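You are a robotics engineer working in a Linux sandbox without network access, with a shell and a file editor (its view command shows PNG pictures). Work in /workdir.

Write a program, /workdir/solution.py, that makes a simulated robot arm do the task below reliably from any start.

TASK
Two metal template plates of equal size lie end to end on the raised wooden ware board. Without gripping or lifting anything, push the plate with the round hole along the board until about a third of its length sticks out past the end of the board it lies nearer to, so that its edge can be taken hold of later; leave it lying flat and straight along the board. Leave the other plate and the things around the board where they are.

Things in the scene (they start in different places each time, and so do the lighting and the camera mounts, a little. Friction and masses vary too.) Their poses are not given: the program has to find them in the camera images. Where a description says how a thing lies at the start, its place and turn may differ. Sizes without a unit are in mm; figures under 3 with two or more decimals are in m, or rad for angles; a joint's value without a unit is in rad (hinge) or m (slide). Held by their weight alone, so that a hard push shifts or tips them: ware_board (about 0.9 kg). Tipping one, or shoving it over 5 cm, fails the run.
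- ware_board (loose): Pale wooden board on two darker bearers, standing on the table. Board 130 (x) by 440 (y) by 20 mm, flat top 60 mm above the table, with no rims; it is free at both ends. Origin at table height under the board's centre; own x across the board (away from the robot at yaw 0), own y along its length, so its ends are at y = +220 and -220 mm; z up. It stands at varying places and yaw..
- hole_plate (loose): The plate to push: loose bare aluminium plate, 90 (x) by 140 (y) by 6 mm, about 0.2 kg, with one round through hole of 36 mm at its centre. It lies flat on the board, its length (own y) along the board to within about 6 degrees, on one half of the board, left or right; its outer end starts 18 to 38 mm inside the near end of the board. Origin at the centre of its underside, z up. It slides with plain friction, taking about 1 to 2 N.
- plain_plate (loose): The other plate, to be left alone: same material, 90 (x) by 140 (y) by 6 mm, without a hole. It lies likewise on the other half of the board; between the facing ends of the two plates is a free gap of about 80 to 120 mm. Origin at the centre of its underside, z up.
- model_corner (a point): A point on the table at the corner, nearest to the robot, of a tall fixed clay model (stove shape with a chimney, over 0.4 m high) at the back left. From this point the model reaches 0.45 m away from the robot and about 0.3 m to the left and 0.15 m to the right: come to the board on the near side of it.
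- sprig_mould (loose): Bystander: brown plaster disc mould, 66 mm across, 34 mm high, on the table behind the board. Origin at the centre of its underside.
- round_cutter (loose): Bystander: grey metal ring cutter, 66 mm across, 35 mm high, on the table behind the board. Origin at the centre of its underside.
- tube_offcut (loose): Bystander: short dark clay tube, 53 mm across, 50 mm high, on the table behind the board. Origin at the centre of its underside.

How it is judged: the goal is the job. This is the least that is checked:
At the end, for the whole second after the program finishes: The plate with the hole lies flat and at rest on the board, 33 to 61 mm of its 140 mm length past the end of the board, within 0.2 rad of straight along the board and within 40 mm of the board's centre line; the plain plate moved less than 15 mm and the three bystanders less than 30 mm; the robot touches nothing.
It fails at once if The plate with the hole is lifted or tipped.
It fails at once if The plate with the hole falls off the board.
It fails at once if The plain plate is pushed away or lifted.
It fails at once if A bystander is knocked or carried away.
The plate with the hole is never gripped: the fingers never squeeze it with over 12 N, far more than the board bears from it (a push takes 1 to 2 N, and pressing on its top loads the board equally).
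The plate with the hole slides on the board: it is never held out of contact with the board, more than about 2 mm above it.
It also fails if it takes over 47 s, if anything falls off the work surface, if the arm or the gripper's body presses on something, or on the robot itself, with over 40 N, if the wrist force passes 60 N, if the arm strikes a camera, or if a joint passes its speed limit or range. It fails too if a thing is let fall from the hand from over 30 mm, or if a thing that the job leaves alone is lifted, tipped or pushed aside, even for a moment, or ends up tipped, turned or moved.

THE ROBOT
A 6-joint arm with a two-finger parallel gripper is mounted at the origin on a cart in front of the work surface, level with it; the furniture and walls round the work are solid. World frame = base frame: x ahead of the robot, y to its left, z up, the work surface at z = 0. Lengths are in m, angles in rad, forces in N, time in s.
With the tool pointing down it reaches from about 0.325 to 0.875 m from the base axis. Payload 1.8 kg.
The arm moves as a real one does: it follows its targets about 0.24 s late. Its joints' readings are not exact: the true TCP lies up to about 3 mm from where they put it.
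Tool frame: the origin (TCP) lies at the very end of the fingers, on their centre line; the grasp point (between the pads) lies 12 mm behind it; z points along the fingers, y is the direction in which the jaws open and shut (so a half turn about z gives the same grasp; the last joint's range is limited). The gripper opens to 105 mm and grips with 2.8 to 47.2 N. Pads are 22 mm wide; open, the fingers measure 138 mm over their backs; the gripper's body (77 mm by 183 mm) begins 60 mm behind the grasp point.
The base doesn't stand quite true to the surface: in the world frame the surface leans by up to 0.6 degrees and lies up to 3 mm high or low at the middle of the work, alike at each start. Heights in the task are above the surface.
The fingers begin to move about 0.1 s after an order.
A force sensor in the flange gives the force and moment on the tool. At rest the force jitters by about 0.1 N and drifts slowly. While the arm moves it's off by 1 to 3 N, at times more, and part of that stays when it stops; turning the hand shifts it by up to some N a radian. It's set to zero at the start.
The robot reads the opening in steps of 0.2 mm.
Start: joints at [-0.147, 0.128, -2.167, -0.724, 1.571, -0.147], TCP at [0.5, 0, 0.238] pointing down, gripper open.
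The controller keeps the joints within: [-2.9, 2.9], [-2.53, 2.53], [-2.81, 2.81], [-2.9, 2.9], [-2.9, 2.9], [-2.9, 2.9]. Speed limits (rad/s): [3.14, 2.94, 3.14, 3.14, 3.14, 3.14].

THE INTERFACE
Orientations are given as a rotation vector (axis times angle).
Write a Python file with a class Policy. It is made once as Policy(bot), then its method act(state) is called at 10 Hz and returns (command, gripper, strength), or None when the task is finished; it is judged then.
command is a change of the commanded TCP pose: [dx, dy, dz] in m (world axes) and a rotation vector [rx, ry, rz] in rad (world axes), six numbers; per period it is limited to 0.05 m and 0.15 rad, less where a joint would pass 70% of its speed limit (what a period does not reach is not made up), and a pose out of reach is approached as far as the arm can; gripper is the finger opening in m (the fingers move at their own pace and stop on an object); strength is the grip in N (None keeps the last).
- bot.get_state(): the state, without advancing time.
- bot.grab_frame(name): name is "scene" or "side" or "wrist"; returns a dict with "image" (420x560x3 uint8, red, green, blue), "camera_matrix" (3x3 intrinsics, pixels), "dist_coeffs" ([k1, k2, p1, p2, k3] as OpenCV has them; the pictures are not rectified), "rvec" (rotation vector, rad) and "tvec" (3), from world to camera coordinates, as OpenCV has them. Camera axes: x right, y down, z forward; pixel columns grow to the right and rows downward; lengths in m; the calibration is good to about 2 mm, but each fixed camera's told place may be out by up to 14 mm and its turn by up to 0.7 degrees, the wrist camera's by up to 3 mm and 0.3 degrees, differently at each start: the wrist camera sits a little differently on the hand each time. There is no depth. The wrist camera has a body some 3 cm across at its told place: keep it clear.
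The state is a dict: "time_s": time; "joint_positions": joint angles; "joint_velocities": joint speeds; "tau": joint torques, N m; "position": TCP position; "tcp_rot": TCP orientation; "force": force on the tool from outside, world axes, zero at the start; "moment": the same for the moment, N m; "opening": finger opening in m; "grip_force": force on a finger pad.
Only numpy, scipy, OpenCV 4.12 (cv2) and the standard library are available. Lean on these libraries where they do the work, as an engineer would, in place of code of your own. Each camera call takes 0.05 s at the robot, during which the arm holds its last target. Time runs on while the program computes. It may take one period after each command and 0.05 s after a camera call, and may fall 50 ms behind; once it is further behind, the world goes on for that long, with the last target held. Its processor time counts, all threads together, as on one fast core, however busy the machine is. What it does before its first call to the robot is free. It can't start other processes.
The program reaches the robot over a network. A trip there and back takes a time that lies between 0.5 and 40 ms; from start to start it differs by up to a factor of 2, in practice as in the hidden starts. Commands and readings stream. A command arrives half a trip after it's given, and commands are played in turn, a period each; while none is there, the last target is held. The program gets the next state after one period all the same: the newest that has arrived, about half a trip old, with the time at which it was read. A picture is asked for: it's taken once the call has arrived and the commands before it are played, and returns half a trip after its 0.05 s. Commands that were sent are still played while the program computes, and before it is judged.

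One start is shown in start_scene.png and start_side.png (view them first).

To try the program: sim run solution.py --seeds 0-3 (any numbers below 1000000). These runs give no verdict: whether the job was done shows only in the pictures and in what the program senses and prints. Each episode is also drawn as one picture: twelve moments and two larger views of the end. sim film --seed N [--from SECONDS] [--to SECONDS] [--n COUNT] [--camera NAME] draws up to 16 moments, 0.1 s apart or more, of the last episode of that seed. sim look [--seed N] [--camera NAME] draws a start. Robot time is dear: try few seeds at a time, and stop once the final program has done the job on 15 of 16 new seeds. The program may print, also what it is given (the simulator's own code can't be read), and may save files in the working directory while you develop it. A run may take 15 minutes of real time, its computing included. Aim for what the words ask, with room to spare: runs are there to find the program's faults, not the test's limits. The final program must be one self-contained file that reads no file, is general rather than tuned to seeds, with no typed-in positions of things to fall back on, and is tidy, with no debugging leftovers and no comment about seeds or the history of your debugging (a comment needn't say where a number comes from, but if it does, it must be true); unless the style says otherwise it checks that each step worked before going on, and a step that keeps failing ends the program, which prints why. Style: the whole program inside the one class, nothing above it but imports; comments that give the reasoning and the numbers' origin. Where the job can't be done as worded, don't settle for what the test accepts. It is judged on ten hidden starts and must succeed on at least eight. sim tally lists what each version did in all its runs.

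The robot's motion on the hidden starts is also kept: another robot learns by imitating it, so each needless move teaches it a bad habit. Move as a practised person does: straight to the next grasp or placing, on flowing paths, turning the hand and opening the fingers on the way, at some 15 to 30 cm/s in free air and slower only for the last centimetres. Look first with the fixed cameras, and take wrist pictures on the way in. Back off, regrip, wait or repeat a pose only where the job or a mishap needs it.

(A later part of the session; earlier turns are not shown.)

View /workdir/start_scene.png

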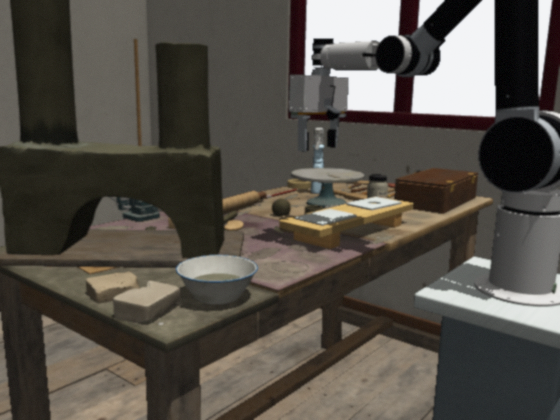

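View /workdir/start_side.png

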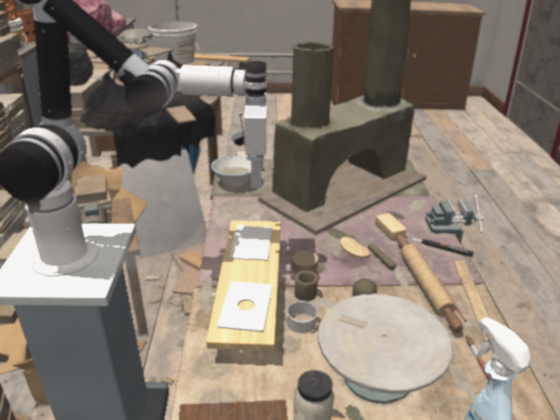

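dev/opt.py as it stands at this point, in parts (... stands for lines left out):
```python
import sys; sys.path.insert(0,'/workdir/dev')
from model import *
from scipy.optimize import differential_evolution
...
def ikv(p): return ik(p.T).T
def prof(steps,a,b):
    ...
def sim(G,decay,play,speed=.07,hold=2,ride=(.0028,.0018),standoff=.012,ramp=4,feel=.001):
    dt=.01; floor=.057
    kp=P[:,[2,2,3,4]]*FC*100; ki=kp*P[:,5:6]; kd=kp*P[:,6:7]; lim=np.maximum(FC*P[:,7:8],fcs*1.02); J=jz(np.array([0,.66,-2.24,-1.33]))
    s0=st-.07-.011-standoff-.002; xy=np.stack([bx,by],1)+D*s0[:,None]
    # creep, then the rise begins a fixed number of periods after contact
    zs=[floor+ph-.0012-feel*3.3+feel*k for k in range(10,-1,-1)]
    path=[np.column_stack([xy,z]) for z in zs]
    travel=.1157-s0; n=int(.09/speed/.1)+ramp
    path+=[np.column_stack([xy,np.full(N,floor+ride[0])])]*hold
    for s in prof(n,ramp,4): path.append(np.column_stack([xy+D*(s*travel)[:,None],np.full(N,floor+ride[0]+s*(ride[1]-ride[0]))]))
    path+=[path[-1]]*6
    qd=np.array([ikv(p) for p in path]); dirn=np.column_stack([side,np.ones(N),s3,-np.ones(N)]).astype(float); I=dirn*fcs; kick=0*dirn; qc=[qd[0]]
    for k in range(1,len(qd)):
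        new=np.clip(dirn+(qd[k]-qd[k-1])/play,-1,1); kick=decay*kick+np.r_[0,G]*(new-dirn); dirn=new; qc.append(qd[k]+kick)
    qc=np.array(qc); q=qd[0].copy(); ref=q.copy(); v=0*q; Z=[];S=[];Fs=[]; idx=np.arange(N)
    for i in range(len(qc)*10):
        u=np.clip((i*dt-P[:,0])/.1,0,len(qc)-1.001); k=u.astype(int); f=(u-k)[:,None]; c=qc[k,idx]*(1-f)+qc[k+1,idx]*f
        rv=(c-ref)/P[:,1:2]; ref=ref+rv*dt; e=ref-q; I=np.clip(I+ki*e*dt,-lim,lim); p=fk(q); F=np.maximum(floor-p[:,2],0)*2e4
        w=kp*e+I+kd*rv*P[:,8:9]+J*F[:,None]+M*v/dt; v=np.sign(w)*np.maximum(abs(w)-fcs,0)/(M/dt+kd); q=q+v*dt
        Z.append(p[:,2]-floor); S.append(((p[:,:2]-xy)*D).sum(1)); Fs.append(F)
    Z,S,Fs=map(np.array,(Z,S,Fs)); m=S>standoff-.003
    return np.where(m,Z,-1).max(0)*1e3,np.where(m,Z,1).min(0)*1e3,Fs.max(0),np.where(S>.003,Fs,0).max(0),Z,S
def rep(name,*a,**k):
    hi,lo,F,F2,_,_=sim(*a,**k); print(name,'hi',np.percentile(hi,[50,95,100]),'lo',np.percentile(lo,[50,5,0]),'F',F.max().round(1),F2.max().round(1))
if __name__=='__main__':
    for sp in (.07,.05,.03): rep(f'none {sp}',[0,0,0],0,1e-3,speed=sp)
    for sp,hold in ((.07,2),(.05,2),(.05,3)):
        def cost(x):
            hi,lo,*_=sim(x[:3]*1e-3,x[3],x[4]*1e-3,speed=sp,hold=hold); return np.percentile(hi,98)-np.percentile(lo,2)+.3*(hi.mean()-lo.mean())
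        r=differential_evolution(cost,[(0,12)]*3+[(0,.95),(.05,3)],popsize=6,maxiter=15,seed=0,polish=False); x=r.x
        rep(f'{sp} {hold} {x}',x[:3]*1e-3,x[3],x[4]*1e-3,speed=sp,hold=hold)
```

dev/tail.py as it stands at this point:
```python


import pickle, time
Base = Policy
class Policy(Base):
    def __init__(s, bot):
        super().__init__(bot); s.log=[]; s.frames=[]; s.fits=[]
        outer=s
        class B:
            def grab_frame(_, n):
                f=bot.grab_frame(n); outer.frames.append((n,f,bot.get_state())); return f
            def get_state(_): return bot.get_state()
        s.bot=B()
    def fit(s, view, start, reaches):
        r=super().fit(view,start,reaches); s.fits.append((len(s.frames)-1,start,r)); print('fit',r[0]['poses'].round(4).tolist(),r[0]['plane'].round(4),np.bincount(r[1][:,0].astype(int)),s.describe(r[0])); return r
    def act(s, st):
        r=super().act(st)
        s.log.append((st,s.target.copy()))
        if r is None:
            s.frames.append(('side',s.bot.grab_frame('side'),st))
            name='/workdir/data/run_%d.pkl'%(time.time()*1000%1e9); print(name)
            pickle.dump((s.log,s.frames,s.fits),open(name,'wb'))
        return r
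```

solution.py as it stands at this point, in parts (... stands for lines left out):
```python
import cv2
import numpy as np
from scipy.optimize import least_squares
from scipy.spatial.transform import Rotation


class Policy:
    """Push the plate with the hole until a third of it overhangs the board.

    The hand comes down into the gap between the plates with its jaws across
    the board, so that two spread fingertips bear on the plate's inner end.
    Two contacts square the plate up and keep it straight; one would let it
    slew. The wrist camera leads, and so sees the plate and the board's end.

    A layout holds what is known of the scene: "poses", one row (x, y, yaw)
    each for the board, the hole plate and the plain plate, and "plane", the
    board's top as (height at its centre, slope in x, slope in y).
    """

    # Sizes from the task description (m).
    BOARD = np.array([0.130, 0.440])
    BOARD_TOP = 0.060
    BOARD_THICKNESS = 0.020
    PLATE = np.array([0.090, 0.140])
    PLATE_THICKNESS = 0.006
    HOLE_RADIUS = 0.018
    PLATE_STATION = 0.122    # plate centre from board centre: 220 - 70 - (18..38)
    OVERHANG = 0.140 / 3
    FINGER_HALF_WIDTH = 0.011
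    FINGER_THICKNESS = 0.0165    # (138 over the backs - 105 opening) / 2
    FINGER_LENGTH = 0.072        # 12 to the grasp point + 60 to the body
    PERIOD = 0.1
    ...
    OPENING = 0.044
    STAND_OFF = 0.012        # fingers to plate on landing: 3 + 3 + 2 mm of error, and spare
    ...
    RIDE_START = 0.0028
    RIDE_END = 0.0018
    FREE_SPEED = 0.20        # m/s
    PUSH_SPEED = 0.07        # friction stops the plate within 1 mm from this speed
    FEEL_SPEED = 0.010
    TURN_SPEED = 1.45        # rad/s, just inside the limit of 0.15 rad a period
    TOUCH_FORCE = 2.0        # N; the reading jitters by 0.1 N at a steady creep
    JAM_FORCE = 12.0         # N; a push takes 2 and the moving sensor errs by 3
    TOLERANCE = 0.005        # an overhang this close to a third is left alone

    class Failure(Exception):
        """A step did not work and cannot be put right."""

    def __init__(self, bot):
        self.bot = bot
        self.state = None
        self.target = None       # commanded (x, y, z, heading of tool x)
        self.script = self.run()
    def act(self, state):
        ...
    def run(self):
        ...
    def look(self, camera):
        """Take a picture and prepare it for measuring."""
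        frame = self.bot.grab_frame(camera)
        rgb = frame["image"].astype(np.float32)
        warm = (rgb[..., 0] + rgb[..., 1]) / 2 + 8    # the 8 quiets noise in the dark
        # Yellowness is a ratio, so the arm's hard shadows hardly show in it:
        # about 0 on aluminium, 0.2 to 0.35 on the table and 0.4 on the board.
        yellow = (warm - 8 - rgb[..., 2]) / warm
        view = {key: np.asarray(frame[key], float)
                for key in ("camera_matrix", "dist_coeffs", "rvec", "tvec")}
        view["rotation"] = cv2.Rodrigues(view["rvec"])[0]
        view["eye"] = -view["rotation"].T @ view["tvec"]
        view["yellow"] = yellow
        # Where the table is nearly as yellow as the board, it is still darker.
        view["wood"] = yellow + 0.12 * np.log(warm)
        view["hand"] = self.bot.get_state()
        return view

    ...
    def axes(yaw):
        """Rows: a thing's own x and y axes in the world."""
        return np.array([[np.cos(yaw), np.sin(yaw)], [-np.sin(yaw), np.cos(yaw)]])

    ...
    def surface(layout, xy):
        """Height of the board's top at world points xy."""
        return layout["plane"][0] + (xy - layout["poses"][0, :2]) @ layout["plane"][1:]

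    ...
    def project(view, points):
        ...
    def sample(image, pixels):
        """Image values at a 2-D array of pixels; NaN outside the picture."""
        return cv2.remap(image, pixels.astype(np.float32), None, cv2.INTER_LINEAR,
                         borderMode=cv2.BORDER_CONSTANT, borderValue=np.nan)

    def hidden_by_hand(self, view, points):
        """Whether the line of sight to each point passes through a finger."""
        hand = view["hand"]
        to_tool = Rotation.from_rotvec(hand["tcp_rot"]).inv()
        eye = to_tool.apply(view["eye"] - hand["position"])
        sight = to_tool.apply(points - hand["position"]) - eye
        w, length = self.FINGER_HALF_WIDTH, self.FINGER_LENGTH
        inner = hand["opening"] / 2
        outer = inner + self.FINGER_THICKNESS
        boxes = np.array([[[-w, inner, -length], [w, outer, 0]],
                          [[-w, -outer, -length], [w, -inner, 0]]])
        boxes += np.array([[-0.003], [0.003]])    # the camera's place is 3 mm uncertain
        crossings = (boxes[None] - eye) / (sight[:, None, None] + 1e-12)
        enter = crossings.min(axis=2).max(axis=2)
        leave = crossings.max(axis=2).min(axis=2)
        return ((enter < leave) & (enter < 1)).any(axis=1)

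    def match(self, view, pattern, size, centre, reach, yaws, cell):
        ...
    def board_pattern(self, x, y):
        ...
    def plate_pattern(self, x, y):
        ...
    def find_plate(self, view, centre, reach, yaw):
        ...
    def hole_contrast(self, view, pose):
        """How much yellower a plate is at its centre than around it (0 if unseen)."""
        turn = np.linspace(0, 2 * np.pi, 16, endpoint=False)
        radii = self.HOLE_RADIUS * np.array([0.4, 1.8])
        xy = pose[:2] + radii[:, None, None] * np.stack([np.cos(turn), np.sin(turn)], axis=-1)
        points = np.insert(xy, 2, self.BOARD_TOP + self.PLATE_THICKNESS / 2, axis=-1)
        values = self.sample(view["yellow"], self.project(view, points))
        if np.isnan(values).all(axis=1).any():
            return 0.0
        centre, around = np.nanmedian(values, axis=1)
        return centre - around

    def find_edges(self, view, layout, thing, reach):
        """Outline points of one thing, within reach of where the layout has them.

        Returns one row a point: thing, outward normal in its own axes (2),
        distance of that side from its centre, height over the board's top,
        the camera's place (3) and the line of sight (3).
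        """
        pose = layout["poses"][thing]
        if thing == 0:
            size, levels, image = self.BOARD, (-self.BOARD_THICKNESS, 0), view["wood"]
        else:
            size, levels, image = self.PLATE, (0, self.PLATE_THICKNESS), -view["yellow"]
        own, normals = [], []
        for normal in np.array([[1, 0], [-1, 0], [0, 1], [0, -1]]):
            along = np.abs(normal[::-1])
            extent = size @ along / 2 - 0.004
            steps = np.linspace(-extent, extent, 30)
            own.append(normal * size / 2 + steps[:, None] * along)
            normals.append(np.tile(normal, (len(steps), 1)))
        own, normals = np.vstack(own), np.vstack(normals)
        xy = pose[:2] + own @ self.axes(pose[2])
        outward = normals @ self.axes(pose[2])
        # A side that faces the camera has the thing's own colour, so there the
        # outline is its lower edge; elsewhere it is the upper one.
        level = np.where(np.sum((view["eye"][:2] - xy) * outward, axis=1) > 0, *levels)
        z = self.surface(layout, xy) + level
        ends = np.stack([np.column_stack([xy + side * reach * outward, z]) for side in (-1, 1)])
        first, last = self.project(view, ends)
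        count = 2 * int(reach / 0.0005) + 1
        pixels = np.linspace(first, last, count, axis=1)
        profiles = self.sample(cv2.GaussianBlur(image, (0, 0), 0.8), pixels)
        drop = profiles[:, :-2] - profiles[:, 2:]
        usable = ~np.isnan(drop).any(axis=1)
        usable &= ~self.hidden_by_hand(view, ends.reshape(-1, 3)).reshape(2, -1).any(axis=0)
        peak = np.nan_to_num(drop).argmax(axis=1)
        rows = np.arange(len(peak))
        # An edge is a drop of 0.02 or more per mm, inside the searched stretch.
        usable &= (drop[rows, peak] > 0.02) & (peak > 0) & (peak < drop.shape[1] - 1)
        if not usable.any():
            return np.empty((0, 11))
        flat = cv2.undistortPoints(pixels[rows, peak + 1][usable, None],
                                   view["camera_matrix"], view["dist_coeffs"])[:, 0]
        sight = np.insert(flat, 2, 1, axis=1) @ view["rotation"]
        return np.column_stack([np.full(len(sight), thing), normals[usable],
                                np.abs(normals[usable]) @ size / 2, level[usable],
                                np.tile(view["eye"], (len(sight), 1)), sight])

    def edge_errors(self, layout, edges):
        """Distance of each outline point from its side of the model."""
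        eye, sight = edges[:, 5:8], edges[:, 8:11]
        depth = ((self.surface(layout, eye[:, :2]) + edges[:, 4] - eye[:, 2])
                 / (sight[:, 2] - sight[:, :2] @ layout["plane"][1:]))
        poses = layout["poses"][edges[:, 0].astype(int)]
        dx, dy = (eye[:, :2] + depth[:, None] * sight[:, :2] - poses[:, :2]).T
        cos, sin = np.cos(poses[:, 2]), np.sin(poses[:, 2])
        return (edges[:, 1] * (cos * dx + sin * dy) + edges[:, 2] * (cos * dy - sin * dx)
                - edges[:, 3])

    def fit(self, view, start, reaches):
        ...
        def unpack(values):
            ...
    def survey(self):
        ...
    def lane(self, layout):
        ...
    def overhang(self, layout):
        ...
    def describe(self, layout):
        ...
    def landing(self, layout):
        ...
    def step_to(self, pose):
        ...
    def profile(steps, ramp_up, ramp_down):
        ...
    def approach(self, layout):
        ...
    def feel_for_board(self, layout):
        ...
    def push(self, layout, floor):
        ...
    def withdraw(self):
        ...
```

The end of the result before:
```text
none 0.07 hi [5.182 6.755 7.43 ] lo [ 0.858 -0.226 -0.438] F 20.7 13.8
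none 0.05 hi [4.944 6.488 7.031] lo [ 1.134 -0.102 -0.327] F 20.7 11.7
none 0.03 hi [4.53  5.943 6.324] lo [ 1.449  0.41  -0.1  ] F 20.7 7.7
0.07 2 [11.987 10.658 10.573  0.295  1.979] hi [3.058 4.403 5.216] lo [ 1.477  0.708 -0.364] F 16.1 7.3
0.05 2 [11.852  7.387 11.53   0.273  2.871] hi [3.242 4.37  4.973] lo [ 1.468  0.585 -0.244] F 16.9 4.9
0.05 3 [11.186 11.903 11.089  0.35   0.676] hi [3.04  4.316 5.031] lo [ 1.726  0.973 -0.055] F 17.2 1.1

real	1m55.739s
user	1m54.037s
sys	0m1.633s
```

```bash
cd /workdir; python3 - <<'E'
s=open('dev/opt.py').read()
s=s.replace("""    for s in prof(n,ramp,4): path.append(np.column_stack([xy+D*(s*travel)[:,None],np.full""","""    pol=lambda p:np.stack([np.hypot(*p.T),np.arctan2(p[:,1],p[:,0])],1); A=pol(xy); B=pol(xy+D*travel[:,None])
    car=lambda p:p[:,:1]*np.stack([np.cos(p[:,1]),np.sin(p[:,1])],1)
    for s in prof(n,ramp,4): path.append(np.column_stack([car(A+s*(B-A)),np.full""")
s=s[:s.index("if __name__")]+'''if __name__=='__main__':
    sp,hold,so=map(float,sys.argv[1:4]); hold=int(hold)
    rep(f'none {sp}',[0,0,0],0,1e-3,speed=sp,hold=hold,standoff=so)
    def cost(x):
        hi,lo,*_=sim(x[:3]*1e-3,x[3],x[4]*1e-3,speed=sp,hold=hold,standoff=so); return np.percentile(hi,98)-np.percentile(lo,2)+.3*(hi.mean()-lo.mean())
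    r=differential_evolution(cost,[(0,20)]*3+[(0,.8),(.02,2)],popsize=7,maxiter=25,seed=0,polish=False); x=r.x
    rep(f'{sp} {hold} {so} {x}',x[:3]*1e-3,x[3],x[4]*1e-3,speed=sp,hold=hold,standoff=so)
'''
open('dev/opt.py','w').write(s)
E
export OMP_NUM_THREADS=1; for a in "0.06 2 0.012" "0.06 3 0.012" "0.06 3 0.018" "0.06 4 0.015"; do python3 dev/opt.py $a & done; wait
```

```text
none 0.06 hi [5.088 6.752 7.291] lo [ 1.25  -0.026 -0.202] F 20.7 10.0
0.06 3 0.012 [14.614 12.174 16.719  0.173  1.533] hi [2.946 4.053 4.748] lo [ 1.698  0.986 -0.06 ] F 18.3 1.2
none 0.06 hi [5.011 6.598 7.227] lo [ 0.99  -0.123 -0.346] F 20.7 13.3
0.06 2 0.012 [12.931 11.552 14.011  0.315  1.479] hi [2.835 4.186 4.918] lo [ 1.614  0.846 -0.139] F 17.9 2.8
none 0.06 hi [5.112 6.793 7.335] lo [ 1.505  0.163 -0.138] F 20.7 10.1
0.06 3 0.018 [15.84  12.472 19.098  0.13   1.414] hi [2.803 3.944 4.685] lo [ 1.799  1.089 -0.192] F 19.1 3.8
none 0.06 hi [5.115 6.782 7.342] lo [ 1.485  0.295 -0.067] F 20.7 7.0
0.06 4 0.015 [15.409 12.391 16.111  0.202  0.138] hi [2.786 3.778 4.642] lo [ 1.8    1.201 -0.23 ] F 17.0 4.6
```

```bash
cd /workdir; cat > solution.py <<'E'
import cv2
import numpy as np
from scipy.optimize import least_squares
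from scipy.spatial.transform import Rotation


class Policy:
    """Push the plate with the hole until a third of it overhangs the board.

    The hand comes down into the gap between the plates with its jaws across
    the board, so that two spread fingertips bear on the plate's inner end.
    Two contacts square the plate up and keep it straight; one would let it
    slew. The wrist camera leads, and so sees the plate and the board's end.

    A layout holds what is known of the scene: "poses", one row (x, y, yaw)
    each for the board, the hole plate and the plain plate, and "plane", the
    board's top as (height at its centre, slope in x, slope in y).
    A hand pose is (x, y, z, heading of tool x), with the fingers straight down.
    """

    # Sizes from the task description (m).
    BOARD = np.array([0.130, 0.440])
    BOARD_TOP = 0.060
    BOARD_THICKNESS = 0.020
    PLATE = np.array([0.090, 0.140])
    PLATE_THICKNESS = 0.006
    HOLE_RADIUS = 0.018
    PLATE_STATION = 0.122        # plate centre from board centre: 220 - 70 - (18..38) mm
    OVERHANG = 0.140 / 3
    FINGER_HALF_WIDTH = 0.011
    FINGER_THICKNESS = 0.0165    # (138 over the backs - 105 opening) / 2
    FINGER_LENGTH = 0.072        # 12 to the grasp point + 60 to the body
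    PERIOD = 0.1

    # The arm, measured from its own joint and TCP readings (m).
    SHOULDER_HEIGHT = 0.277
    UPPER_ARM = 0.3937
    FOREARM = 0.3212
    START_SAG = np.array([-0.00055, 0, -0.00085])    # first reading less first target

    # A joint that reverses sticks until it is some 10 mrad behind, which can
    # lift the fingertips 4 mm, over the plate. Near the board each reversal is
    # therefore given a lead that dies away at once. The figures are tuned on a
    # friction model of the servos, fitted to recorded motion.
    LEAD = np.array([0.012, 0.014, 0.012, 0.015])    # rad, joints 1 to 4
    LEAD_DECAY = 0.2             # share left after a period
    PLAY = 0.0008                # rad of travel that loads a joint one way

    # The fingers span 44 + 2 * 16.5 = 77 mm of the plate's 90 mm end: a wide
    # base that leaves room for sideways error, and too narrow to straddle it.
    OPENING = 0.044
    STAND_OFF = 0.015            # run-up to the plate: covers the camera's and arm's 3 mm each
    # Fingertip heights over the board at the start and end of the push. The
    # path sinks 1 mm, as much as a 0.6 degree lean drops in 90 mm, so that the
    # pads do not drag the plate's end upwards.
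    RIDE_START = 0.0028
    RIDE_END = 0.0018

    FREE_SPEED = 0.22            # m/s
    PUSH_SPEED = 0.06            # from this speed friction stops the plate within 1 mm
    FEEL_SPEED = 0.010           # the arm's lag then presses with under 20 N
    TURN_SPEED = 1.45            # rad/s, just inside the limit of 0.15 rad a period
    TOUCH_FORCE = 2.5            # N; the reading wanders by 0.5 N at a steady creep
    JAM_FORCE = 12.0             # N; a push takes 2 and the moving sensor errs by 3
    TOLERANCE = 0.005            # a shortfall under this is not worth another push
    ATTEMPTS = 3

    class Failure(Exception):
        """A step did not work and cannot be put right."""

    def __init__(self, bot):
        self.bot = bot
        self.state = bot.get_state()
        tool_x = Rotation.from_rotvec(self.state["tcp_rot"]).apply([1, 0, 0])
        self.target = np.append(self.state["position"] - self.START_SAG,
                                np.arctan2(tool_x[1], tool_x[0]))
        self.sent = (self.target[:3], Rotation.from_rotvec([0, 0, self.target[3]]))
        self.joint_step = np.zeros(4)    # how joints 1 to 4 moved in the last period
        self.loading = np.zeros(4)       # which way each last moved, -1 to 1
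        self.lead = np.zeros(4)
        self.script = self.run()

    def act(self, state):
        self.joint_step = (state["joint_positions"] - self.state["joint_positions"])[:4]
        self.state = state
        return next(self.script, None)

    # ------------------------------------------------------------------ job

    def run(self):
        try:
            layout = yield from self.push_out(self.survey())
            print(f"Done: {self.describe(layout)}.")
        except self.Failure as reason:
            print(f"Stopped: {reason}.")
        if self.target[2] < self.BOARD_TOP + 0.03:
            yield from self.withdraw(back=0.015)

    def push_out(self, layout):
        """Land behind the plate and push; go on or land again if it falls short."""
        behind_plate = False
        for _ in range(self.ATTEMPTS):
            if not behind_plate:
                layout = yield from self.approach(layout)
                floor = yield from self.feel_for_board(layout)
                travel = self.OVERHANG - self.overhang(layout) + self.gap(layout)
                yield from self.rise_to(floor + self.RIDE_START)
            yield from self.push(layout, travel, floor)
            ahead = self.lane(layout)[0] * (self.FINGER_HALF_WIDTH + self.PLATE[1] / 2)
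            layout = self.inspect(layout, self.state["position"][:2] + ahead, 0.08)
            travel = self.OVERHANG - self.overhang(layout)
            _, across, _, skew = self.lane(layout)
            # Pushing from this end mends neither of these.
            if travel < -0.012 or abs(across) > 0.035:
                raise self.Failure(f"the plate has gone astray: {self.describe(layout)}")
            if travel < self.TOLERANCE:
                if abs(skew) > 0.15:
                    raise self.Failure(f"the plate lies askew: {self.describe(layout)}")
                return layout
            # Fingers that seem over 5 mm into the plate are on top of it.
            behind_plate = self.gap(layout) > -0.005
            if not behind_plate:
                yield from self.withdraw(back=0.0)
        raise self.Failure(f"the plate will not go far enough: {self.describe(layout)}")

    # ------------------------------------------------------------- geometry

    @staticmethod
    def axes(yaw):
        """Rows: a thing's own x and y axes in the world."""
        return np.array([[np.cos(yaw), np.sin(yaw)], [-np.sin(yaw), np.cos(yaw)]])

    @staticmethod
    def surface(layout, xy):
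        """Height of the board's top at world points xy."""
        return layout["plane"][0] + (xy - layout["poses"][0, :2]) @ layout["plane"][1:]

    def lane(self, layout):
        """The push direction, and the hole plate's across, along and skew on the board."""
        board, plate = layout["poses"][:2]
        across, along = self.axes(board[2]) @ (plate[:2] - board[:2])
        return np.sign(along) * self.axes(board[2])[1], across, abs(along), plate[2] - board[2]

    def overhang(self, layout):
        return self.lane(layout)[2] + (self.PLATE[1] - self.BOARD[1]) / 2

    def gap(self, layout):
        """Distance from the front of the fingers to the plate's inner end."""
        to_centre = (layout["poses"][1, :2] - self.state["position"][:2]) @ self.lane(layout)[0]
        return to_centre - self.PLATE[1] / 2 - self.FINGER_HALF_WIDTH

    def landing(self, layout):
        """Hand pose on the board, behind the middle of the plate's inner end."""
        direction, _, _, skew = self.lane(layout)
        plate = layout["poses"][1]
        length = self.axes(plate[2])[1] * self.PLATE[1]
        inner_end = plate[:2] - np.sign(length @ direction) * length / 2
        corner = abs(np.sin(skew)) * self.PLATE[0] / 2
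        xy = inner_end - direction * (corner + self.STAND_OFF + self.FINGER_HALF_WIDTH)
        return np.array([*xy, self.surface(layout, xy), np.arctan2(direction[1], direction[0])])

    def describe(self, layout):
        _, across, _, skew = self.lane(layout)
        return (f"overhang {1000 * self.overhang(layout):.1f} mm, {1000 * abs(across):.1f} mm "
                f"off the centre line, {abs(skew):.3f} rad from straight")

    # --------------------------------------------------------------- motion

    def approach(self, layout):
        """One sweep into the gap, turning and narrowing the hand on the way."""
        start = self.target.copy()
        above = np.array([0, 0, 0.006, 0])    # twice the error of the camera's height
        goal = self.landing(layout) + above
        cruise = max(abs(goal[3] - start[3]) / self.TURN_SPEED,
                     np.linalg.norm(goal[:3] - start[:3]) / self.FREE_SPEED)
        steps = int(np.ceil(cruise / self.PERIOD)) + 2
        # The descent ends two periods later, so the fingers enter from above.
        level = np.append(self.profile(steps, 2), [1, 1])
        down = self.profile(steps + 2, 5)
        for k, (a, b) in enumerate(zip(level, down)):
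            if k == steps:
                # The arm, trailing its target, is now some 4 cm over the gap.
                layout = self.inspect(layout, layout["poses"][1, :2], 0.03)
                goal = self.landing(layout) + above
            yield self.step_to(start + (goal - start) * [a, a, b, a])
        return layout

    def feel_for_board(self, layout):
        """Creep down to a light touch and return its height.

        Camera and arm are each good to 3 mm only, too little for a 6 mm edge.
        """
        expected = self.landing(layout)[2]
        forces = [self.state["force"][2]]
        while self.target[2] > expected - 0.012:
            yield self.step_to(self.target - [0, 0, self.FEEL_SPEED * self.PERIOD, 0])
            # The pads read zero until they touch; the wrist is the fall-back,
            # and is given more margin while the arm is still braking.
            jump = self.state["force"][2] - np.median(forces[-4:])
            forces.append(self.state["force"][2])
            margin = 1 if len(forces) > 5 else 2
            if self.state["grip_force"] > 0.3 or jump > margin * self.TOUCH_FORCE:
                floor = self.state["position"][2]
                if floor > expected + self.PLATE_THICKNESS:
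                    raise self.Failure("the fingers met something above the board")
                return floor
        raise self.Failure("there is no board under the fingers")

    def rise_to(self, height):
        """Unload the board, which the fingers would otherwise drag along."""
        pose = np.array([*self.target[:2], height, self.target[3]])
        for _ in range(3):
            yield self.step_to(pose, fine=True)

    def push(self, layout, travel, floor):
        """Slide the fingers along the board; stop early if they jam or ride up."""
        direction = self.lane(layout)[0]
        start = self.target.copy()
        goal = np.array([*start[:2] + travel * direction, floor + self.RIDE_END, start[3]])
        # The reach changes evenly, so that no joint reverses on the way. This
        # bows the path by 3 mm at most.
        reaches = np.linalg.norm([start[:2], goal[:2]], axis=1)
        rest = self.state["force"][:2]
        for share in self.profile(int(travel / self.PUSH_SPEED / self.PERIOD) + 4, 4):
            pose = start + share * (goal - start)
            pose[:2] *= np.interp(share, [0, 1], reaches) / np.linalg.norm(pose[:2])
            yield self.step_to(pose, fine=True)
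            if (rest - self.state["force"][:2]) @ direction > self.JAM_FORCE:
                self.target[:2] = self.state["position"][:2]
                raise self.Failure("the plate is jammed")
            if self.state["position"][2] > floor + self.PLATE_THICKNESS:
                break
        for _ in range(10):
            if (self.target[:2] - self.state["position"][:2]) @ direction < 0.002:
                break
            yield self.step_to(self.target, fine=True)

    def withdraw(self, back):
        """Back off before rising, or the pads' friction would tip the plate."""
        start = self.target.copy()
        backward = -back * np.array([np.cos(start[3]), np.sin(start[3])])
        level = np.append(self.profile(4, 1), [1, 1])
        up = np.append([0, 0], self.profile(4, 2))
        for a, b in zip(level, up):
            yield self.step_to(start + [*a * backward, 0.045 * b, 0], fine=True)

    @staticmethod
    def profile(steps, ramp):
        """Share of a move done after each period, with a speed ramp at each end."""
        k = np.arange(steps) + 0.5
        speed = np.minimum(np.minimum(k, steps - k), ramp)
        return np.cumsum(speed) / speed.sum()

    def step_to(self, pose, fine=False):
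        """The order that takes the target to a hand pose, in fine moves with the lead."""
        jacobian, pitch_axis = self.jacobian()
        joint_step = self.joint_step
        if fine:
            rows = np.vstack([jacobian[:3], pitch_axis @ jacobian[3:]])
            joint_step = np.linalg.solve(rows, np.append(pose[:3] - self.target[:3], 0))
        loading = np.clip(self.loading + joint_step / self.PLAY, -1, 1)
        self.lead = self.LEAD_DECAY * self.lead + fine * self.LEAD * (loading - self.loading)
        self.loading, self.target = loading, pose.copy()
        offset = jacobian @ self.lead
        position = pose[:3] + offset[:3]
        turn = Rotation.from_rotvec(offset[3:]) * Rotation.from_rotvec([0, 0, pose[3]])
        command = np.append(position - self.sent[0], (turn * self.sent[1].inv()).as_rotvec())
        self.sent = (position, turn)
        return command, self.OPENING, None

    def jacobian(self):
        """TCP shift and turn per radian of joints 1 to 4, and the axis of joint 2."""
        q = self.state["joint_positions"]
        up = np.array([0.0, 0.0, 1.0])
        out = np.array([np.cos(q[0]), np.sin(q[0]), 0])
        pitch = np.cross(up, out)
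        shoulder = self.SHOULDER_HEIGHT * up
        elbow = shoulder + self.UPPER_ARM * (np.sin(q[1]) * out + np.cos(q[1]) * up)
        wrist = elbow + self.FOREARM * (np.sin(q[1] - q[2]) * out + np.cos(q[1] - q[2]) * up)
        axes = np.array([up, pitch, -pitch, pitch])
        levers = self.state["position"] - np.array([shoulder, shoulder, elbow, wrist])
        return np.hstack([np.cross(axes, levers), axes]).T, pitch

    # --------------------------------------------------------------- vision

    def survey(self):
        """Find the board in the side camera, then measure it all from the wrist."""
        side, wrist = self.look("side"), self.look("wrist")
        size = self.BOARD + 0.03
        # The arm reaches 0.325 to 0.875 m, and the board lies across its front.
        rough, _ = self.match(side, self.board_pattern, size, np.array([0.6, 0.0]),
                              (0.275, 0.3), np.linspace(-0.48, 0.48, 13), 0.006)
        # The side camera's 14 mm and 0.7 degrees come to some 50 mm at the board.
        board, score = self.match(wrist, self.board_pattern, size, rough[:2], (0.06, 0.08),
                                  rough[2] + np.linspace(-0.15, 0.15, 11), 0.003)
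        if score < 0.3:    # a true match scores about 0.65
            raise self.Failure("the board is not to be seen")
        plates, holes = [], []
        for end in (1, -1):
            offset = end * self.PLATE_STATION * self.axes(board[2])[1]
            plate = self.find_plate(wrist, board[:2] + offset, board[2])
            from_side = self.find_plate(side, rough[:2] + offset, board[2])
            plates.append(plate)
            holes.append(max(self.hole_contrast(wrist, plate), self.hole_contrast(side, from_side)))
        if abs(holes[0] - holes[1]) < 0.1:    # a hole shows 0.2 to 0.4, plain metal none
            raise self.Failure("cannot tell which plate has the hole")
        if holes[1] > holes[0]:
            plates.reverse()
        start = {"poses": np.array([board, *plates]), "plane": np.array([self.BOARD_TOP, 0, 0])}
        layout, edges = self.fit(wrist, start, (0.012, 0.006, 0.003))
        if np.bincount(edges[:, 0].astype(int), minlength=3).min() < 20:
            raise self.Failure("the outlines of the board and plates are unclear")
        return layout

    def inspect(self, layout, near, reach):
        """Measure the hole plate afresh, from close by, within reach of a place."""
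        view = self.look("wrist")
        hole, score = self.match(view, self.hole_pattern, np.full(2, 3.5 * self.HOLE_RADIUS),
                                 near, (0.035, reach), [0.0], 0.002)
        if score < 0.4:    # a true match scores about 0.8
            raise self.Failure("the hole is not to be seen")
        poses = layout["poses"].copy()
        poses[1, :2] = hole[:2]
        layout, edges = self.fit(view, {"poses": poses, "plane": layout["plane"]},
                                 (0.010, 0.005, 0.003))
        # Only an end fixes the plate's place along the board; its sides do not.
        if np.count_nonzero((edges[:, 0] == 1) & (edges[:, 2] != 0)) < 5:
            raise self.Failure("the plate's end is not to be seen")
        return layout

    def look(self, camera):
        """Take a picture and prepare it for measuring."""
        frame = self.bot.grab_frame(camera)
        view = {key: np.asarray(frame[key], float)
                for key in ("camera_matrix", "dist_coeffs", "rvec", "tvec")}
        view["rotation"] = cv2.Rodrigues(view["rvec"])[0]
        view["eye"] = -view["rotation"].T @ view["tvec"]
        view["hand"] = self.bot.get_state()
        rgb = frame["image"].astype(np.float32) + 8    # the 8 quiets noise in the dark
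        warm = (rgb[..., 0] + rgb[..., 1]) / 2
        # Yellowness is a ratio, so the arm's hard shadows hardly show in it:
        # about 0 on aluminium, 0.15 to 0.35 on the table and 0.4 on the board.
        view["yellow"] = 1 - rgb[..., 2] / warm
        view["metal"] = cv2.GaussianBlur(-view["yellow"], (0, 0), 0.8)
        # Where the table is nearly as yellow as the board, it is still darker.
        view["wood"] = cv2.GaussianBlur(view["yellow"] + 0.12 * np.log(warm), (0, 0), 0.8)
        return view

    @staticmethod
    def project(view, points):
        pixels = cv2.projectPoints(points.reshape(-1, 3), view["rvec"], view["tvec"],
                                   view["camera_matrix"], view["dist_coeffs"])[0]
        return pixels.reshape(points.shape[:-1] + (2,))

    @staticmethod
    def sample(image, pixels):
        """Image values at a 2-D array of pixels; NaN outside the picture."""
        return cv2.remap(image, pixels.astype(np.float32), None, cv2.INTER_LINEAR,
                         borderMode=cv2.BORDER_CONSTANT, borderValue=np.nan)

    def board_pattern(self, x, y):
        board = (x < self.BOARD[0] / 2) & (y < self.BOARD[1] / 2)
        plate = (x < self.PLATE[0] / 2) & (np.abs(y - self.PLATE_STATION) < self.PLATE[1] / 2)
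        return np.select([plate, board], [0.0, 0.4], 0.25)

    def plate_pattern(self, x, y):
        return np.where((x < self.PLATE[0] / 2) & (y < self.PLATE[1] / 2), 0.0, 0.4)

    def hole_pattern(self, x, y):
        return np.where(np.hypot(x, y) < self.HOLE_RADIUS, 0.4, 0.0)

    def match(self, view, pattern, size, centre, reach, yaws, cell):
        """Best (x, y, yaw) of a pattern in a top view of the board's level, and its score.

        pattern(|x|, |y|) gives the yellowness expected at own coordinates
        within size; the search goes as far as reach (x, y) from centre. The
        score is the contrast found, as a share of the pattern's own.
        """
        half = np.ceil((size + size[::-1] * np.sin(np.abs(yaws).max())) / 2 / cell)
        span = (half + np.ceil(np.asarray(reach) / cell)).astype(int)
        origin = centre - span * cell
        # This homography takes a cell (column along x, row along y) to its ray.
        to_world = np.array([[cell, 0, origin[0]], [0, cell, origin[1]],
                             [0, 0, self.BOARD_TOP + self.PLATE_THICKNESS / 2]])
        to_ray = view["rotation"] @ to_world + np.outer(view["tvec"], [0, 0, 1])
        pixels = cv2.initUndistortRectifyMap(
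            view["camera_matrix"], view["dist_coeffs"], np.linalg.inv(to_ray), np.eye(3),
            tuple(2 * span + 1), cv2.CV_32FC2)[0]
        # What is out of the picture gets a value between metal and wood.
        top = np.nan_to_num(self.sample(view["yellow"], pixels), nan=0.25).clip(0, 0.5)
        grid = cell * np.stack(np.meshgrid(*[np.arange(-h, h + 1) for h in half]), axis=-1)
        found = []
        for yaw in yaws:
            x, y = np.moveaxis(np.abs(grid @ self.axes(yaw).T), -1, 0)
            inside = (x < size[0] / 2) & (y < size[1] / 2)
            template = pattern(x, y)
            template = ((template - template[inside].mean()) * inside).astype(np.float32)
            scores = cv2.matchTemplate(top, template, cv2.TM_CCORR) / np.sum(template ** 2)
            _, score, _, corner = cv2.minMaxLoc(scores)
            found.append((np.append(origin + (corner + half) * cell, yaw), score))
        return max(found, key=lambda candidate: candidate[1])

    def find_plate(self, view, centre, board_yaw):
        """Pose of the plate near centre; it lies within 6 degrees of the board's yaw."""
        return self.match(view, self.plate_pattern, self.PLATE + 0.016, centre, (0.03, 0.03),
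                          board_yaw + np.linspace(-0.15, 0.15, 7), 0.002)[0]

    def hole_contrast(self, view, pose):
        """How much yellower a plate is at its centre than around it (0 if unseen)."""
        turn = np.linspace(0, 2 * np.pi, 16, endpoint=False)
        radii = self.HOLE_RADIUS * np.array([0.4, 1.8])
        xy = pose[:2] + radii[:, None, None] * np.stack([np.cos(turn), np.sin(turn)], axis=-1)
        points = np.insert(xy, 2, self.BOARD_TOP + self.PLATE_THICKNESS / 2, axis=-1)
        values = self.sample(view["yellow"], self.project(view, points))
        if np.isnan(values).all(axis=1).any():
            return 0.0
        centre, around = np.nanmedian(values, axis=1)
        return centre - around

    def fit(self, view, start, reaches):
        """Refine a layout on the outlines in one wrist picture, in narrowing searches.

        The known sizes fix the height as well. A weak pull to the starting
        layout holds whatever the picture does not show. Also returns the
        outline points that agree with the result to 1.5 mm.
        """
        def unpack(values):
            return {"poses": values[:9].reshape(3, 3), "plane": values[9:]}

        def residuals(values):    # an outline point is good to a pixel, some 0.7 mm
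            return np.append(self.edge_errors(unpack(values), edges) / 0.0007,
                             (values - prior) / spread)

        values = prior = np.append(start["poses"], start["plane"])
        spread = np.append(np.tile([0.01, 0.01, 0.1], 3), [0.003, 0.003, 0.003])
        for reach in reaches:
            edges = np.vstack([self.find_edges(view, unpack(values), thing, reach)
                               for thing in range(3)])
            values = least_squares(residuals, values, x_scale=spread, ftol=1e-3, max_nfev=12,
                                   loss="cauchy" if reach == reaches[-1] else "soft_l1").x
        layout = unpack(values)
        return layout, edges[np.abs(self.edge_errors(layout, edges)) < 0.0015]

    def find_edges(self, view, layout, thing, reach):
        """Outline points of one thing, within reach of where the layout has them.

        Returns one row a point: thing, outward normal in its own axes (2),
        distance of that side from its centre, height over the board's top,
        the camera's place (3) and the line of sight (3).
        """
        pose = layout["poses"][thing]
        if thing == 0:
            size, levels, image = self.BOARD, (-self.BOARD_THICKNESS, 0), view["wood"]
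        else:
            size, levels, image = self.PLATE, (0, self.PLATE_THICKNESS), view["metal"]
        # Thirty points a side, keeping 4 mm from the corners.
        normals = np.repeat([[1, 0], [-1, 0], [0, 1], [0, -1]], 30, axis=0)
        along = np.tile(np.linspace(-1, 1, 30), 4)[:, None] * normals[:, ::-1]
        xy = pose[:2] + (normals * size / 2 + along * (size / 2 - 0.004)) @ self.axes(pose[2])
        outward = normals @ self.axes(pose[2])
        # A side that faces the camera has the thing's own colour, so there the
        # outline is its lower edge; elsewhere it is the upper one.
        level = np.where(np.sum((view["eye"][:2] - xy) * outward, axis=1) > 0, *levels)
        z = self.surface(layout, xy) + level
        ends = np.stack([np.column_stack([xy + way * reach * outward, z]) for way in (-1, 1)])
        pixels = np.linspace(*self.project(view, ends), 2 * round(reach / 0.0005) + 1, axis=1)
        profiles = self.sample(image, pixels)
        drop = profiles[:, :-2] - profiles[:, 2:]
        peak = np.nan_to_num(drop).argmax(axis=1)
        rows = np.arange(len(peak))
        # An edge is a drop of 0.02 or more in a millimetre, inside the stretch searched.
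        usable = (drop[rows, peak] > 0.02) & (peak > 0) & (peak < drop.shape[1] - 1)
        usable &= ~np.isnan(drop).any(axis=1)
        usable &= ~(self.behind_fingers(view, ends[0]) | self.behind_fingers(view, ends[1]))
        if thing == 0:    # the hole plate may cover part of the board's end
            plate = layout["poses"][1]
            on_plate = np.abs((xy - plate[:2]) @ self.axes(plate[2]).T) < self.PLATE / 2 + 0.003
            usable &= ~on_plate.all(axis=1)
        flat = cv2.undistortPoints(pixels[rows, peak + 1, None],
                                   view["camera_matrix"], view["dist_coeffs"])[:, 0]
        sight = np.insert(flat, 2, 1, axis=1) @ view["rotation"]
        return np.column_stack([np.full(len(rows), thing), normals, np.abs(normals) @ size / 2,
                                level, np.tile(view["eye"], (len(rows), 1)), sight])[usable]

    def behind_fingers(self, view, points):
        """Whether the line of sight to each point passes through a finger."""
        hand = view["hand"]
        to_tool = Rotation.from_rotvec(hand["tcp_rot"]).inv()
        eye = to_tool.apply(view["eye"] - hand["position"])
        sight = to_tool.apply(points - view["eye"])
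        w, length = self.FINGER_HALF_WIDTH, self.FINGER_LENGTH
        inner = hand["opening"] / 2
        outer = inner + self.FINGER_THICKNESS
        boxes = np.array([[[-w, inner, -length], [w, outer, 0]],
                          [[-w, -outer, -length], [w, -inner, 0]]])
        boxes += np.array([[-0.003], [0.003]])    # the camera's place is 3 mm uncertain
        crossings = (boxes[None] - eye) / (sight[:, None, None] + 1e-12)
        enter = crossings.min(axis=2).max(axis=2)
        leave = crossings.max(axis=2).min(axis=2)
        return ((enter < leave) & (enter < 1)).any(axis=1)

    def edge_errors(self, layout, edges):
        """Distance of each outline point from its side of the model."""
        eye, sight = edges[:, 5:8], edges[:, 8:11]
        depth = ((self.surface(layout, eye[:, :2]) + edges[:, 4] - eye[:, 2])
                 / (sight[:, 2] - sight[:, :2] @ layout["plane"][1:]))
        poses = layout["poses"][edges[:, 0].astype(int)]
        dx, dy = (eye[:, :2] + depth[:, None] * sight[:, :2] - poses[:, :2]).T
        cos, sin = np.cos(poses[:, 2]), np.sin(poses[:, 2])
        return (edges[:, 1] * (cos * dx + sin * dy) + edges[:, 2] * (cos * dy - sin * dx)
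                - edges[:, 3])
E
python3 - <<'E'
s=open('/workdir/dev/tail.py').read()
s=s.replace("s.log.append((st,s.target.copy()))","s.log.append((st,s.target.copy(),s.sent[0].copy(),s.sent[1].as_rotvec(),s.loading.copy()))")
s=s.replace("    def act(s, st):","""    def match(s,*a):
        r=super().match(*a)
        if len(a[5])==1: print('hole score',round(r[1],2))
        return r
    def feel_for_board(s,l):
        f=yield from super().feel_for_board(l); s.floor=f; print('floor',round(f*1e3,1),'vision',round(s.landing(l)[2]*1e3,1),'t',s.state['time_s']); return f
    def act(s, st):""").replace("(s.log,s.frames,s.fits)","(s.log,s.frames,s.fits,s.floor)")
open('/workdir/dev/tail.py','w').write(s)
E
cat > dev/t1.py <<'E'
import sys,pickle,glob,numpy as np
sys.path.insert(0,'/workdir')
from solution import Policy
for n in sorted(glob.glob('data/old/run_*.pkl')):
    log,frames,fits=pickle.load(open(n,'rb'))
    class B:
        def grab_frame(s,n): return frames[3][1]
        def get_state(s): return frames[3][2]
    P=Policy(B()); lay=fits[1][2][0]
    l=P.inspect(lay,P.state['position'][:2]+P.lane(lay)[0]*.081,.08); print(P.describe(l),P.gap(l))
E
mkdir -p data/old; mv data/run_*.pkl data/old/; python3 dev/t1.py
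```

```text
overhang 30.8 mm, 0.9 mm off the centre line, 0.011 rad from straight -0.019011158846925617
overhang 45.8 mm, 7.7 mm off the centre line, 0.001 rad from straight -0.00034738807792739426
```

```bash
cd /workdir; cat solution.py dev/tail.py > dev/logged.py; sim run dev/logged.py --seeds 2-5 | grep -v "fit \[\|drawn"; cat > dev/z.py <<'E'
import sys,pickle,numpy as np
np.set_printoptions(precision=1,suppress=True,linewidth=250)
for n in sys.argv[1:]:
    log,frames,fits,floor=pickle.load(open(n,'rb'))
    z=np.array([l[0]['position'][2] for l in log])-floor; zc=np.array([l[1][2] for l in log]); k=zc.argmin()
    p=np.array([l[0]['position'][:2] for l in log]); h=log[k][1][3]; s=(p-log[k][1][:2])@[np.cos(h),np.sin(h)]; r=np.linalg.norm(p,axis=1)
    print(n,'heading %.2f dr %.1f'%(h,1e3*(r[s.argmax()]-r[k])),log[k][4],log[k+12][4]); print(' z',z[k-3:]*1e3); print(' s',s[k-3:]*1e3); print(' Fz',np.array([l[0]['force'][2] for l in log])[k-3:]); print(' g',np.array([l[0]['grip_force'] for l in log])[k-3:])
E
python3 dev/z.py data/run_*.pkl
```

```text
seed 2: ran (7.22 s, 0.07 s of it while the program computed)
  peaks (forces smoothed over 0.04 s; joint_speed as a share of its limit): {'wrist_N': 12.82, 'joint_speed': 0.36}
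  printed:
    hole score 0.66
    floor 56.7 vision 55.7 t 2.6667
    hole score 0.82
    Done: overhang 46.3 mm, 0.7 mm off the centre line, 0.005 rad from straight.
    /workdir/data/run_214908935.pkl
seed 3: ran (7.3 s, 0.09 s of it while the program computed)
  peaks (forces smoothed over 0.04 s; joint_speed as a share of its limit): {'wrist_N': 14.73, 'joint_speed': 0.3}
  printed:
    hole score 0.7
    floor 56.4 vision 57.2 t 2.925
    hole score 0.89
    Done: overhang 44.7 mm, 10.2 mm off the centre line, 0.003 rad from straight.
    /workdir/data/run_214909731.pkl
seed 4: ran (7.07 s, 0.07 s of it while the program computed)
  peaks (forces smoothed over 0.04 s; joint_speed as a share of its limit): {'wrist_N': 15.65, 'joint_speed': 0.39}
  printed:
    hole score 0.68
    floor 57.0 vision 54.6 t 2.5917
    hole score 0.78
    Done: overhang 44.9 mm, 13.9 mm off the centre line, 0.010 rad from straight.
    /workdir/data/run_214909848.pkl
seed 5: ran (6.95 s, 0.07 s of it while the program computed)
  peaks (forces smoothed over 0.04 s; joint_speed as a share of its limit): {'wrist_N': 14.33, 'joint_speed': 0.38}
  printed:
    hole score 0.67
    floor 57.1 vision 55.5 t 2.5917
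    hole score 0.81
    Done: overhang 46.5 mm, 3.8 mm off the centre line, 0.000 rad from straight.
    /workdir/data/run_214909532.pkl
4 run
data/run_214908935.pkl heading -1.65 dr 28.7 [-1.  1.  1. -1.] [-1.  1.  1.  1.]
 z [ 4.6  3.3  2.   0.8  0.  -0.1  0.1  1.   2.7  2.8  3.3  2.9  0.5  0.6  1.2  1.9  2.7  3.1  2.8  2.6  2.4  2.3  2.3  2.2  2.1  2.   1.9  1.9  1.9  1.9  1.8  1.9  2.5  4.8  8.  18.5]
 s [-0.3 -0.   0.1  0.1  0.1  0.3  0.3 -0.1  0.1  0.1  1.1  3.3  6.  10.6 16.1 21.9 28.1 34.3 40.4 46.4 52.5 58.6 64.7 70.7 76.8 82.6 87.9 92.  94.9 96.4 97.3 97.2 94.6 91.4 87.3 84.8]
 Fz [ 0.5  0.5 -0.1 -0.2  9.  13.1  1.7 -0.3 -0.1 -0.3  0.1  0.6  0.   0.4  0.2 -0.1  0.1 -0.4  0.8  1.1  0.8  1.2  1.1  1.4  1.3  0.6  1.   1.   0.6  0.7  0.6  0.3 -0.   0.4 -0.7 -0.2]
 g [0.  0.  0.  0.  4.6 6.4 0.7 0.  0.  0.  0.  0.  0.  0.  0.  0.3 0.3 0.3 0.7 0.5 0.5 0.5 0.5 0.5 0.5 0.5 0.5 0.5 0.5 0.5 0.3 0.  0.  0.  0.  0. ]
data/run_214909532.pkl heading -1.48 dr 28.9 [-1.  1. -1. -1.] [-1.  1.  1.  1.]
 z [ 5.7  4.   2.1  0.6  0.  -0.1 -0.   0.8  2.6  2.8  2.7  2.7  1.   0.8  1.5  2.4  2.8  2.6  2.4  2.3  2.2  2.1  2.1  2.   1.9  1.9  1.8  1.8  1.8  1.8  2.6  4.6  7.5 17.4]
 s [ 0.8  0.8  0.5  0.3  0.4  0.7  0.7  0.1  0.2  0.2  0.8  3.1  5.9 10.1 15.4 21.2 27.3 33.3 39.3 45.4 51.4 57.4 63.4 69.2 74.4 78.7 81.6 83.2 84.2 84.2 81.8 78.6 74.4 71.8]
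 Fz [-0.2  0.8  0.6  0.5  9.  13.8  4.2 -0.3  0.4 -0.5 -0.2  0.8 -0.3 -1.  -0.6 -0.3 -0.1  0.6  1.2  0.8  0.9  0.8  1.6  1.4  0.9  0.9  0.4  0.   0.8  0.4  0.3 -0.3 -1.8 -1.1]
 g [0.  0.  0.  0.  4.2 6.8 1.8 0.  0.  0.  0.  0.  0.  0.  0.2 0.5 0.3 0.4 0.4 0.4 0.4 0.4 0.4 0.4 0.4 0.4 0.4 0.4 0.3 0.1 0.  0.  0.  0. ]
data/run_214909731.pkl heading -1.47 dr 42.6 [-1.  1. -1. -1.] [-1.  1.  1.  1.]
 z [ 4.   2.8  1.6  0.5  0.  -0.1 -0.1  0.7  2.5  2.6  2.8  2.8  1.   1.1  1.9  2.6  2.6  2.4  2.3  2.3  2.3  2.2  2.1  2.   1.9  1.9  1.9  1.8  1.9  1.9  3.   4.6  7.2 17.2]
 s [ 0.2  0.2  0.1  0.1  0.4  0.7  0.7 -0.1  0.1  0.1  0.8  3.5  6.  10.2 15.6 21.5 27.6 33.7 39.7 45.8 51.8 57.9 63.9 69.7 75.  79.2 82.1 83.8 84.8 84.8 82.6 79.2 74.8 72.1]
 Fz [-0.8 -0.8 -1.  -0.6  6.9 12.9  3.3 -0.6 -0.8 -1.2 -1.1 -1.2 -0.9 -0.9 -1.2 -1.2 -0.2  0.2 -0.6  0.5  0.8  0.4 -0.   0.5 -0.6 -0.5  0.1 -0.5 -0.9 -1.  -0.8 -0.5 -1.3 -2.2]
 g [0.  0.  0.  0.  3.7 6.8 2.1 0.  0.  0.  0.  0.  0.  0.  0.8 0.2 0.3 0.6 0.4 0.4 0.4 0.4 0.4 0.4 0.4 0.4 0.4 0.4 0.3 0.1 0.  0.  0.  0. ]
data/run_214909848.pkl heading -1.65 dr 15.9 [-1.  1. -1. -1.] [-1.  1.  1.  1.]
 z [ 5.6  3.6  2.2  0.8  0.  -0.2 -0.   0.8  2.6  2.8  2.8  3.4  2.8  0.8  0.6  0.9  1.3  1.8  2.2  2.6  3.1  3.2  2.8  2.3  2.1  2.   2.   1.9  1.9  1.9  1.9  2.3  4.2  7.4 17.3]
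 s [-0.5 -0.1  0.   0.1  0.2  0.3  0.3  0.   0.1  0.1  0.8  3.   6.2 10.2 15.4 21.2 27.2 33.3 39.5 45.6 51.8 57.9 63.9 69.9 75.8 81.1 85.4 88.4 90.  91.  91.  88.5 85.3 81.3 78.8]
 Fz [ 0.5  0.1  0.5  0.5  9.8 15.5  3.8  0.5 -0.1  0.2 -0.   0.5  0.1 -0.6 -0.6 -0.5 -0.3 -1.  -0.8 -0.6 -0.9 -0.6  0.3  0.   0.6  0.4  1.6  0.8  0.7  0.4 -0.1 -0.2 -0.2 -1.3  0.3]
 g [0.  0.  0.  0.  4.7 7.5 1.7 0.  0.  0.  0.  0.  0.  0.  0.2 0.2 0.2 0.4 0.2 0.2 0.2 0.3 0.4 0.4 0.4 0.4 0.4 0.4 0.4 0.3 0.1 0.  0.  0.  0. ]
```

```bash
cd /workdir; mkdir -p data/a; mv data/run_*.pkl data/a; (sim run dev/logged.py --seeds 7-9; sim run dev/logged.py --seeds 11-11) | grep -v "fit \[\|drawn"; python3 dev/z.py data/run_*.pkl; mv data/run_*.pkl data/a
```

```text
seed 7: ran (7.37 s, 0.07 s of it while the program computed)
  peaks (forces smoothed over 0.04 s; joint_speed as a share of its limit): {'wrist_N': 10.82, 'joint_speed': 0.45}
  printed:
    hole score 0.79
    floor 57.6 vision 57.8 t 2.7917
    hole score 0.77
    Done: overhang 45.5 mm, 6.6 mm off the centre line, 0.003 rad from straight.
    /workdir/data/run_214951471.pkl
seed 8: ran (7.37 s, 0.07 s of it while the program computed)
  peaks (forces smoothed over 0.04 s; joint_speed as a share of its limit): {'wrist_N': 16.35, 'joint_speed': 0.49}
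  printed:
    hole score 0.91
    floor 56.6 vision 56.6 t 2.7917
    hole score 0.89
    Done: overhang 44.5 mm, 13.2 mm off the centre line, 0.004 rad from straight.
    /workdir/data/run_214954808.pkl
seed 9: ran (7.25 s, 0.05 s of it while the program computed)
  peaks (forces smoothed over 0.04 s; joint_speed as a share of its limit): {'wrist_N': 16.93, 'joint_speed': 0.46}
  printed:
    hole score 0.67
    floor 57.0 vision 57.8 t 2.9833
    hole score 0.69
    Done: overhang 43.6 mm, 9.6 mm off the centre line, 0.002 rad from straight.
    /workdir/data/run_214954495.pkl
3 run
seed 11: ran (6.94 s, 0.06 s of it while the program computed)
  peaks (forces smoothed over 0.04 s; joint_speed as a share of its limit): {'wrist_N': 22.61, 'joint_speed': 0.46}
  printed:
    hole score 0.84
    floor 56.7 vision 55.1 t 2.5833
    hole score 0.83
    Done: overhang 42.6 mm, 15.7 mm off the centre line, 0.007 rad from straight.
    /workdir/data/run_214979897.pkl
1 run
data/run_214951471.pkl heading 1.64 dr -2.5 [-1.  1. -1. -1.] [ 1. -1. -1. -1.]
 z [ 4.8  3.5  2.2  1.   0.  -0.2 -0.1  0.8  2.7  3.   3.   3.   3.2  4.2  3.9  3.7  3.6  3.5  3.4  3.3  3.1  3.1  2.9  2.8  2.7  2.5  2.4  2.3  2.2  2.4  2.1  1.7  1.6  1.6  1.5 11.7]
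 s [-0.1 -0.1 -0.1 -0.1 -0.1 -0.3 -0.3  0.  -0.1 -0.1  1.2  3.1  5.6  9.5 15.  20.9 27.  33.2 39.4 45.5 51.8 58.  64.2 70.3 76.6 82.6 88.1 92.5 95.5 97.2 98.3 98.3 95.7 92.4 89.4 86.8]
 Fz [-0.2 -0.1  0.1  0.4  5.1 10.6  2.9 -0.4 -0.1 -0.4 -0.2  0.1 -0.5 -0.1 -0.3  1.1  0.2  0.3  0.5  1.   0.4  0.5  0.4  0.9  1.6  1.   1.2  1.2  0.6 -0.3  0.2  0.  -0.   1.6 -0.7 -0.6]
 g [0.  0.  0.  0.  2.4 5.1 1.2 0.  0.  0.  0.  0.  0.  0.  1.  0.3 0.3 0.3 0.3 0.3 0.3 0.3 0.3 0.3 0.3 0.3 0.3 0.3 0.3 0.2 0.2 0.1 0.  0.  0.  0. ]
data/run_214954495.pkl heading 1.75 dr -19.7 [-1.  1. -1. -1.] [ 1. -1. -1. -1.]
 z [ 3.9  2.7  1.5  0.4  0.  -0.1 -0.   0.7  2.3  2.7  2.7  3.4  2.9  2.7  2.9  2.8  2.7  2.5  2.4  2.4  2.3  2.2  2.   2.   1.9  1.9  1.9  1.8  1.8  1.4  1.   5.3 16.6]
 s [-0.2 -0.2 -0.2 -0.1 -0.3 -0.6 -0.6 -0.  -0.1 -0.2  1.   2.7  5.6 10.1 15.6 21.7 27.9 34.4 40.8 47.2 53.6 60.1 66.5 72.3 76.9 80.1 81.9 83.  83.  80.8 77.6 74.3 71.8]
 Fz [-0.5 -0.2 -0.3 -0.3  9.5 14.7  4.7 -1.1 -1.2 -1.2 -1.  -0.9 -1.3 -0.8 -1.1 -0.5 -0.1  0.7  0.6  0.3  1.1  0.8  0.8  1.4  0.8  0.5  0.6  0.5 -0.1 -0.7 -0.7 -1.1 -1.7]
 g [0.  0.  0.  0.  4.8 7.5 2.7 0.  0.  0.  0.  0.  0.  0.  0.9 0.4 0.4 0.5 0.5 0.6 0.6 0.5 0.5 0.5 0.5 0.5 0.6 0.5 0.2 0.  0.  0.  0. ]
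data/run_214954808.pkl heading 1.68 dr -12.5 [-1.  1. -1. -1.] [ 1.  1. -1. -1.]
 z [ 4.6  3.3  2.   0.9  0.  -0.1 -0.   0.7  2.4  2.8  2.8  3.5  3.6  3.1  2.7  2.3  1.2  1.2  1.2  1.2  1.3  1.4  1.5  1.7  1.8  2.   2.1  2.1  2.2  2.3  2.3  2.3  2.3  2.4  6.6 17. ]
 s [-0.2 -0.2 -0.2 -0.2 -0.2 -0.4 -0.4  0.1 -0.1 -0.2  1.2  2.4  5.   9.5 15.  20.8 27.  33.1 39.2 45.4 51.5 57.6 63.8 69.9 76.1 82.1 87.5 91.9 95.  96.7 97.8 97.7 95.3 92.1 89.  86.9]
 Fz [-0.3  0.3  0.4  0.3 10.5 14.8  4.7 -0.   0.2  0.1  0.2  0.2 -0.1 -0.6  0.1  0.8  0.8  0.3 -0.2 -0.6 -0.2 -0.9  0.  -0.  -0.7 -0.4 -0.3  0.1 -0.3 -0.5 -0.3  0.  -0.5 -0.3 -0.8 -0.9]
 g [0.  0.  0.  0.  5.1 7.3 2.3 0.  0.  0.  0.  0.  0.  0.  0.  0.4 0.3 0.3 0.3 0.2 0.2 0.2 0.2 0.2 0.2 0.2 0.2 0.2 0.2 0.2 0.2 0.  0.  0.  0.  0. ]
data/run_214979897.pkl heading 1.47 dr 5.5 [-1.  1. -1. -1.] [1. 1. 1. 1.]
 z [ 4.5  3.   1.7  0.4  0.  -0.   0.1  0.8  2.2  2.4  2.3  2.3  2.5  3.1  2.8  1.9  1.3  1.4  1.4  1.6  1.7  1.8  1.9  2.1  2.2  2.2  2.3  2.4  2.4  2.4  2.7  2.7  6.5 16.6]
 s [ 0.2 -0.  -0.1 -0.1 -0.2 -0.3 -0.3 -0.2 -0.1 -0.1  1.4  3.   5.5  9.5 15.  21.  27.2 33.2 39.4 45.4 51.5 57.6 63.7 69.6 75.  79.4 82.4 84.  85.  85.  82.5 79.1 75.8 73.6]
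 Fz [ 0.7  1.   0.9  1.5 11.8 22.8  6.2  0.8  1.2  0.7  0.2 -0.2 -0.4  0.8  0.8  1.4  0.6 -0.   0.7 -0.1 -0.7 -1.   0.1  0.4 -0.2 -0.3 -0.4  0.  -0.1  0.2  1.  -0.1 -1.  -0.2]
 g [ 0.   0.   0.   0.   5.5 11.2  2.6  0.   0.   0.   0.   0.   0.   0.   0.   0.3  0.3  0.2  0.2  0.2  0.2  0.2  0.2  0.2  0.2  0.2  0.2  0.2  0.2  0.   0.   0.   0.   0. ]
```

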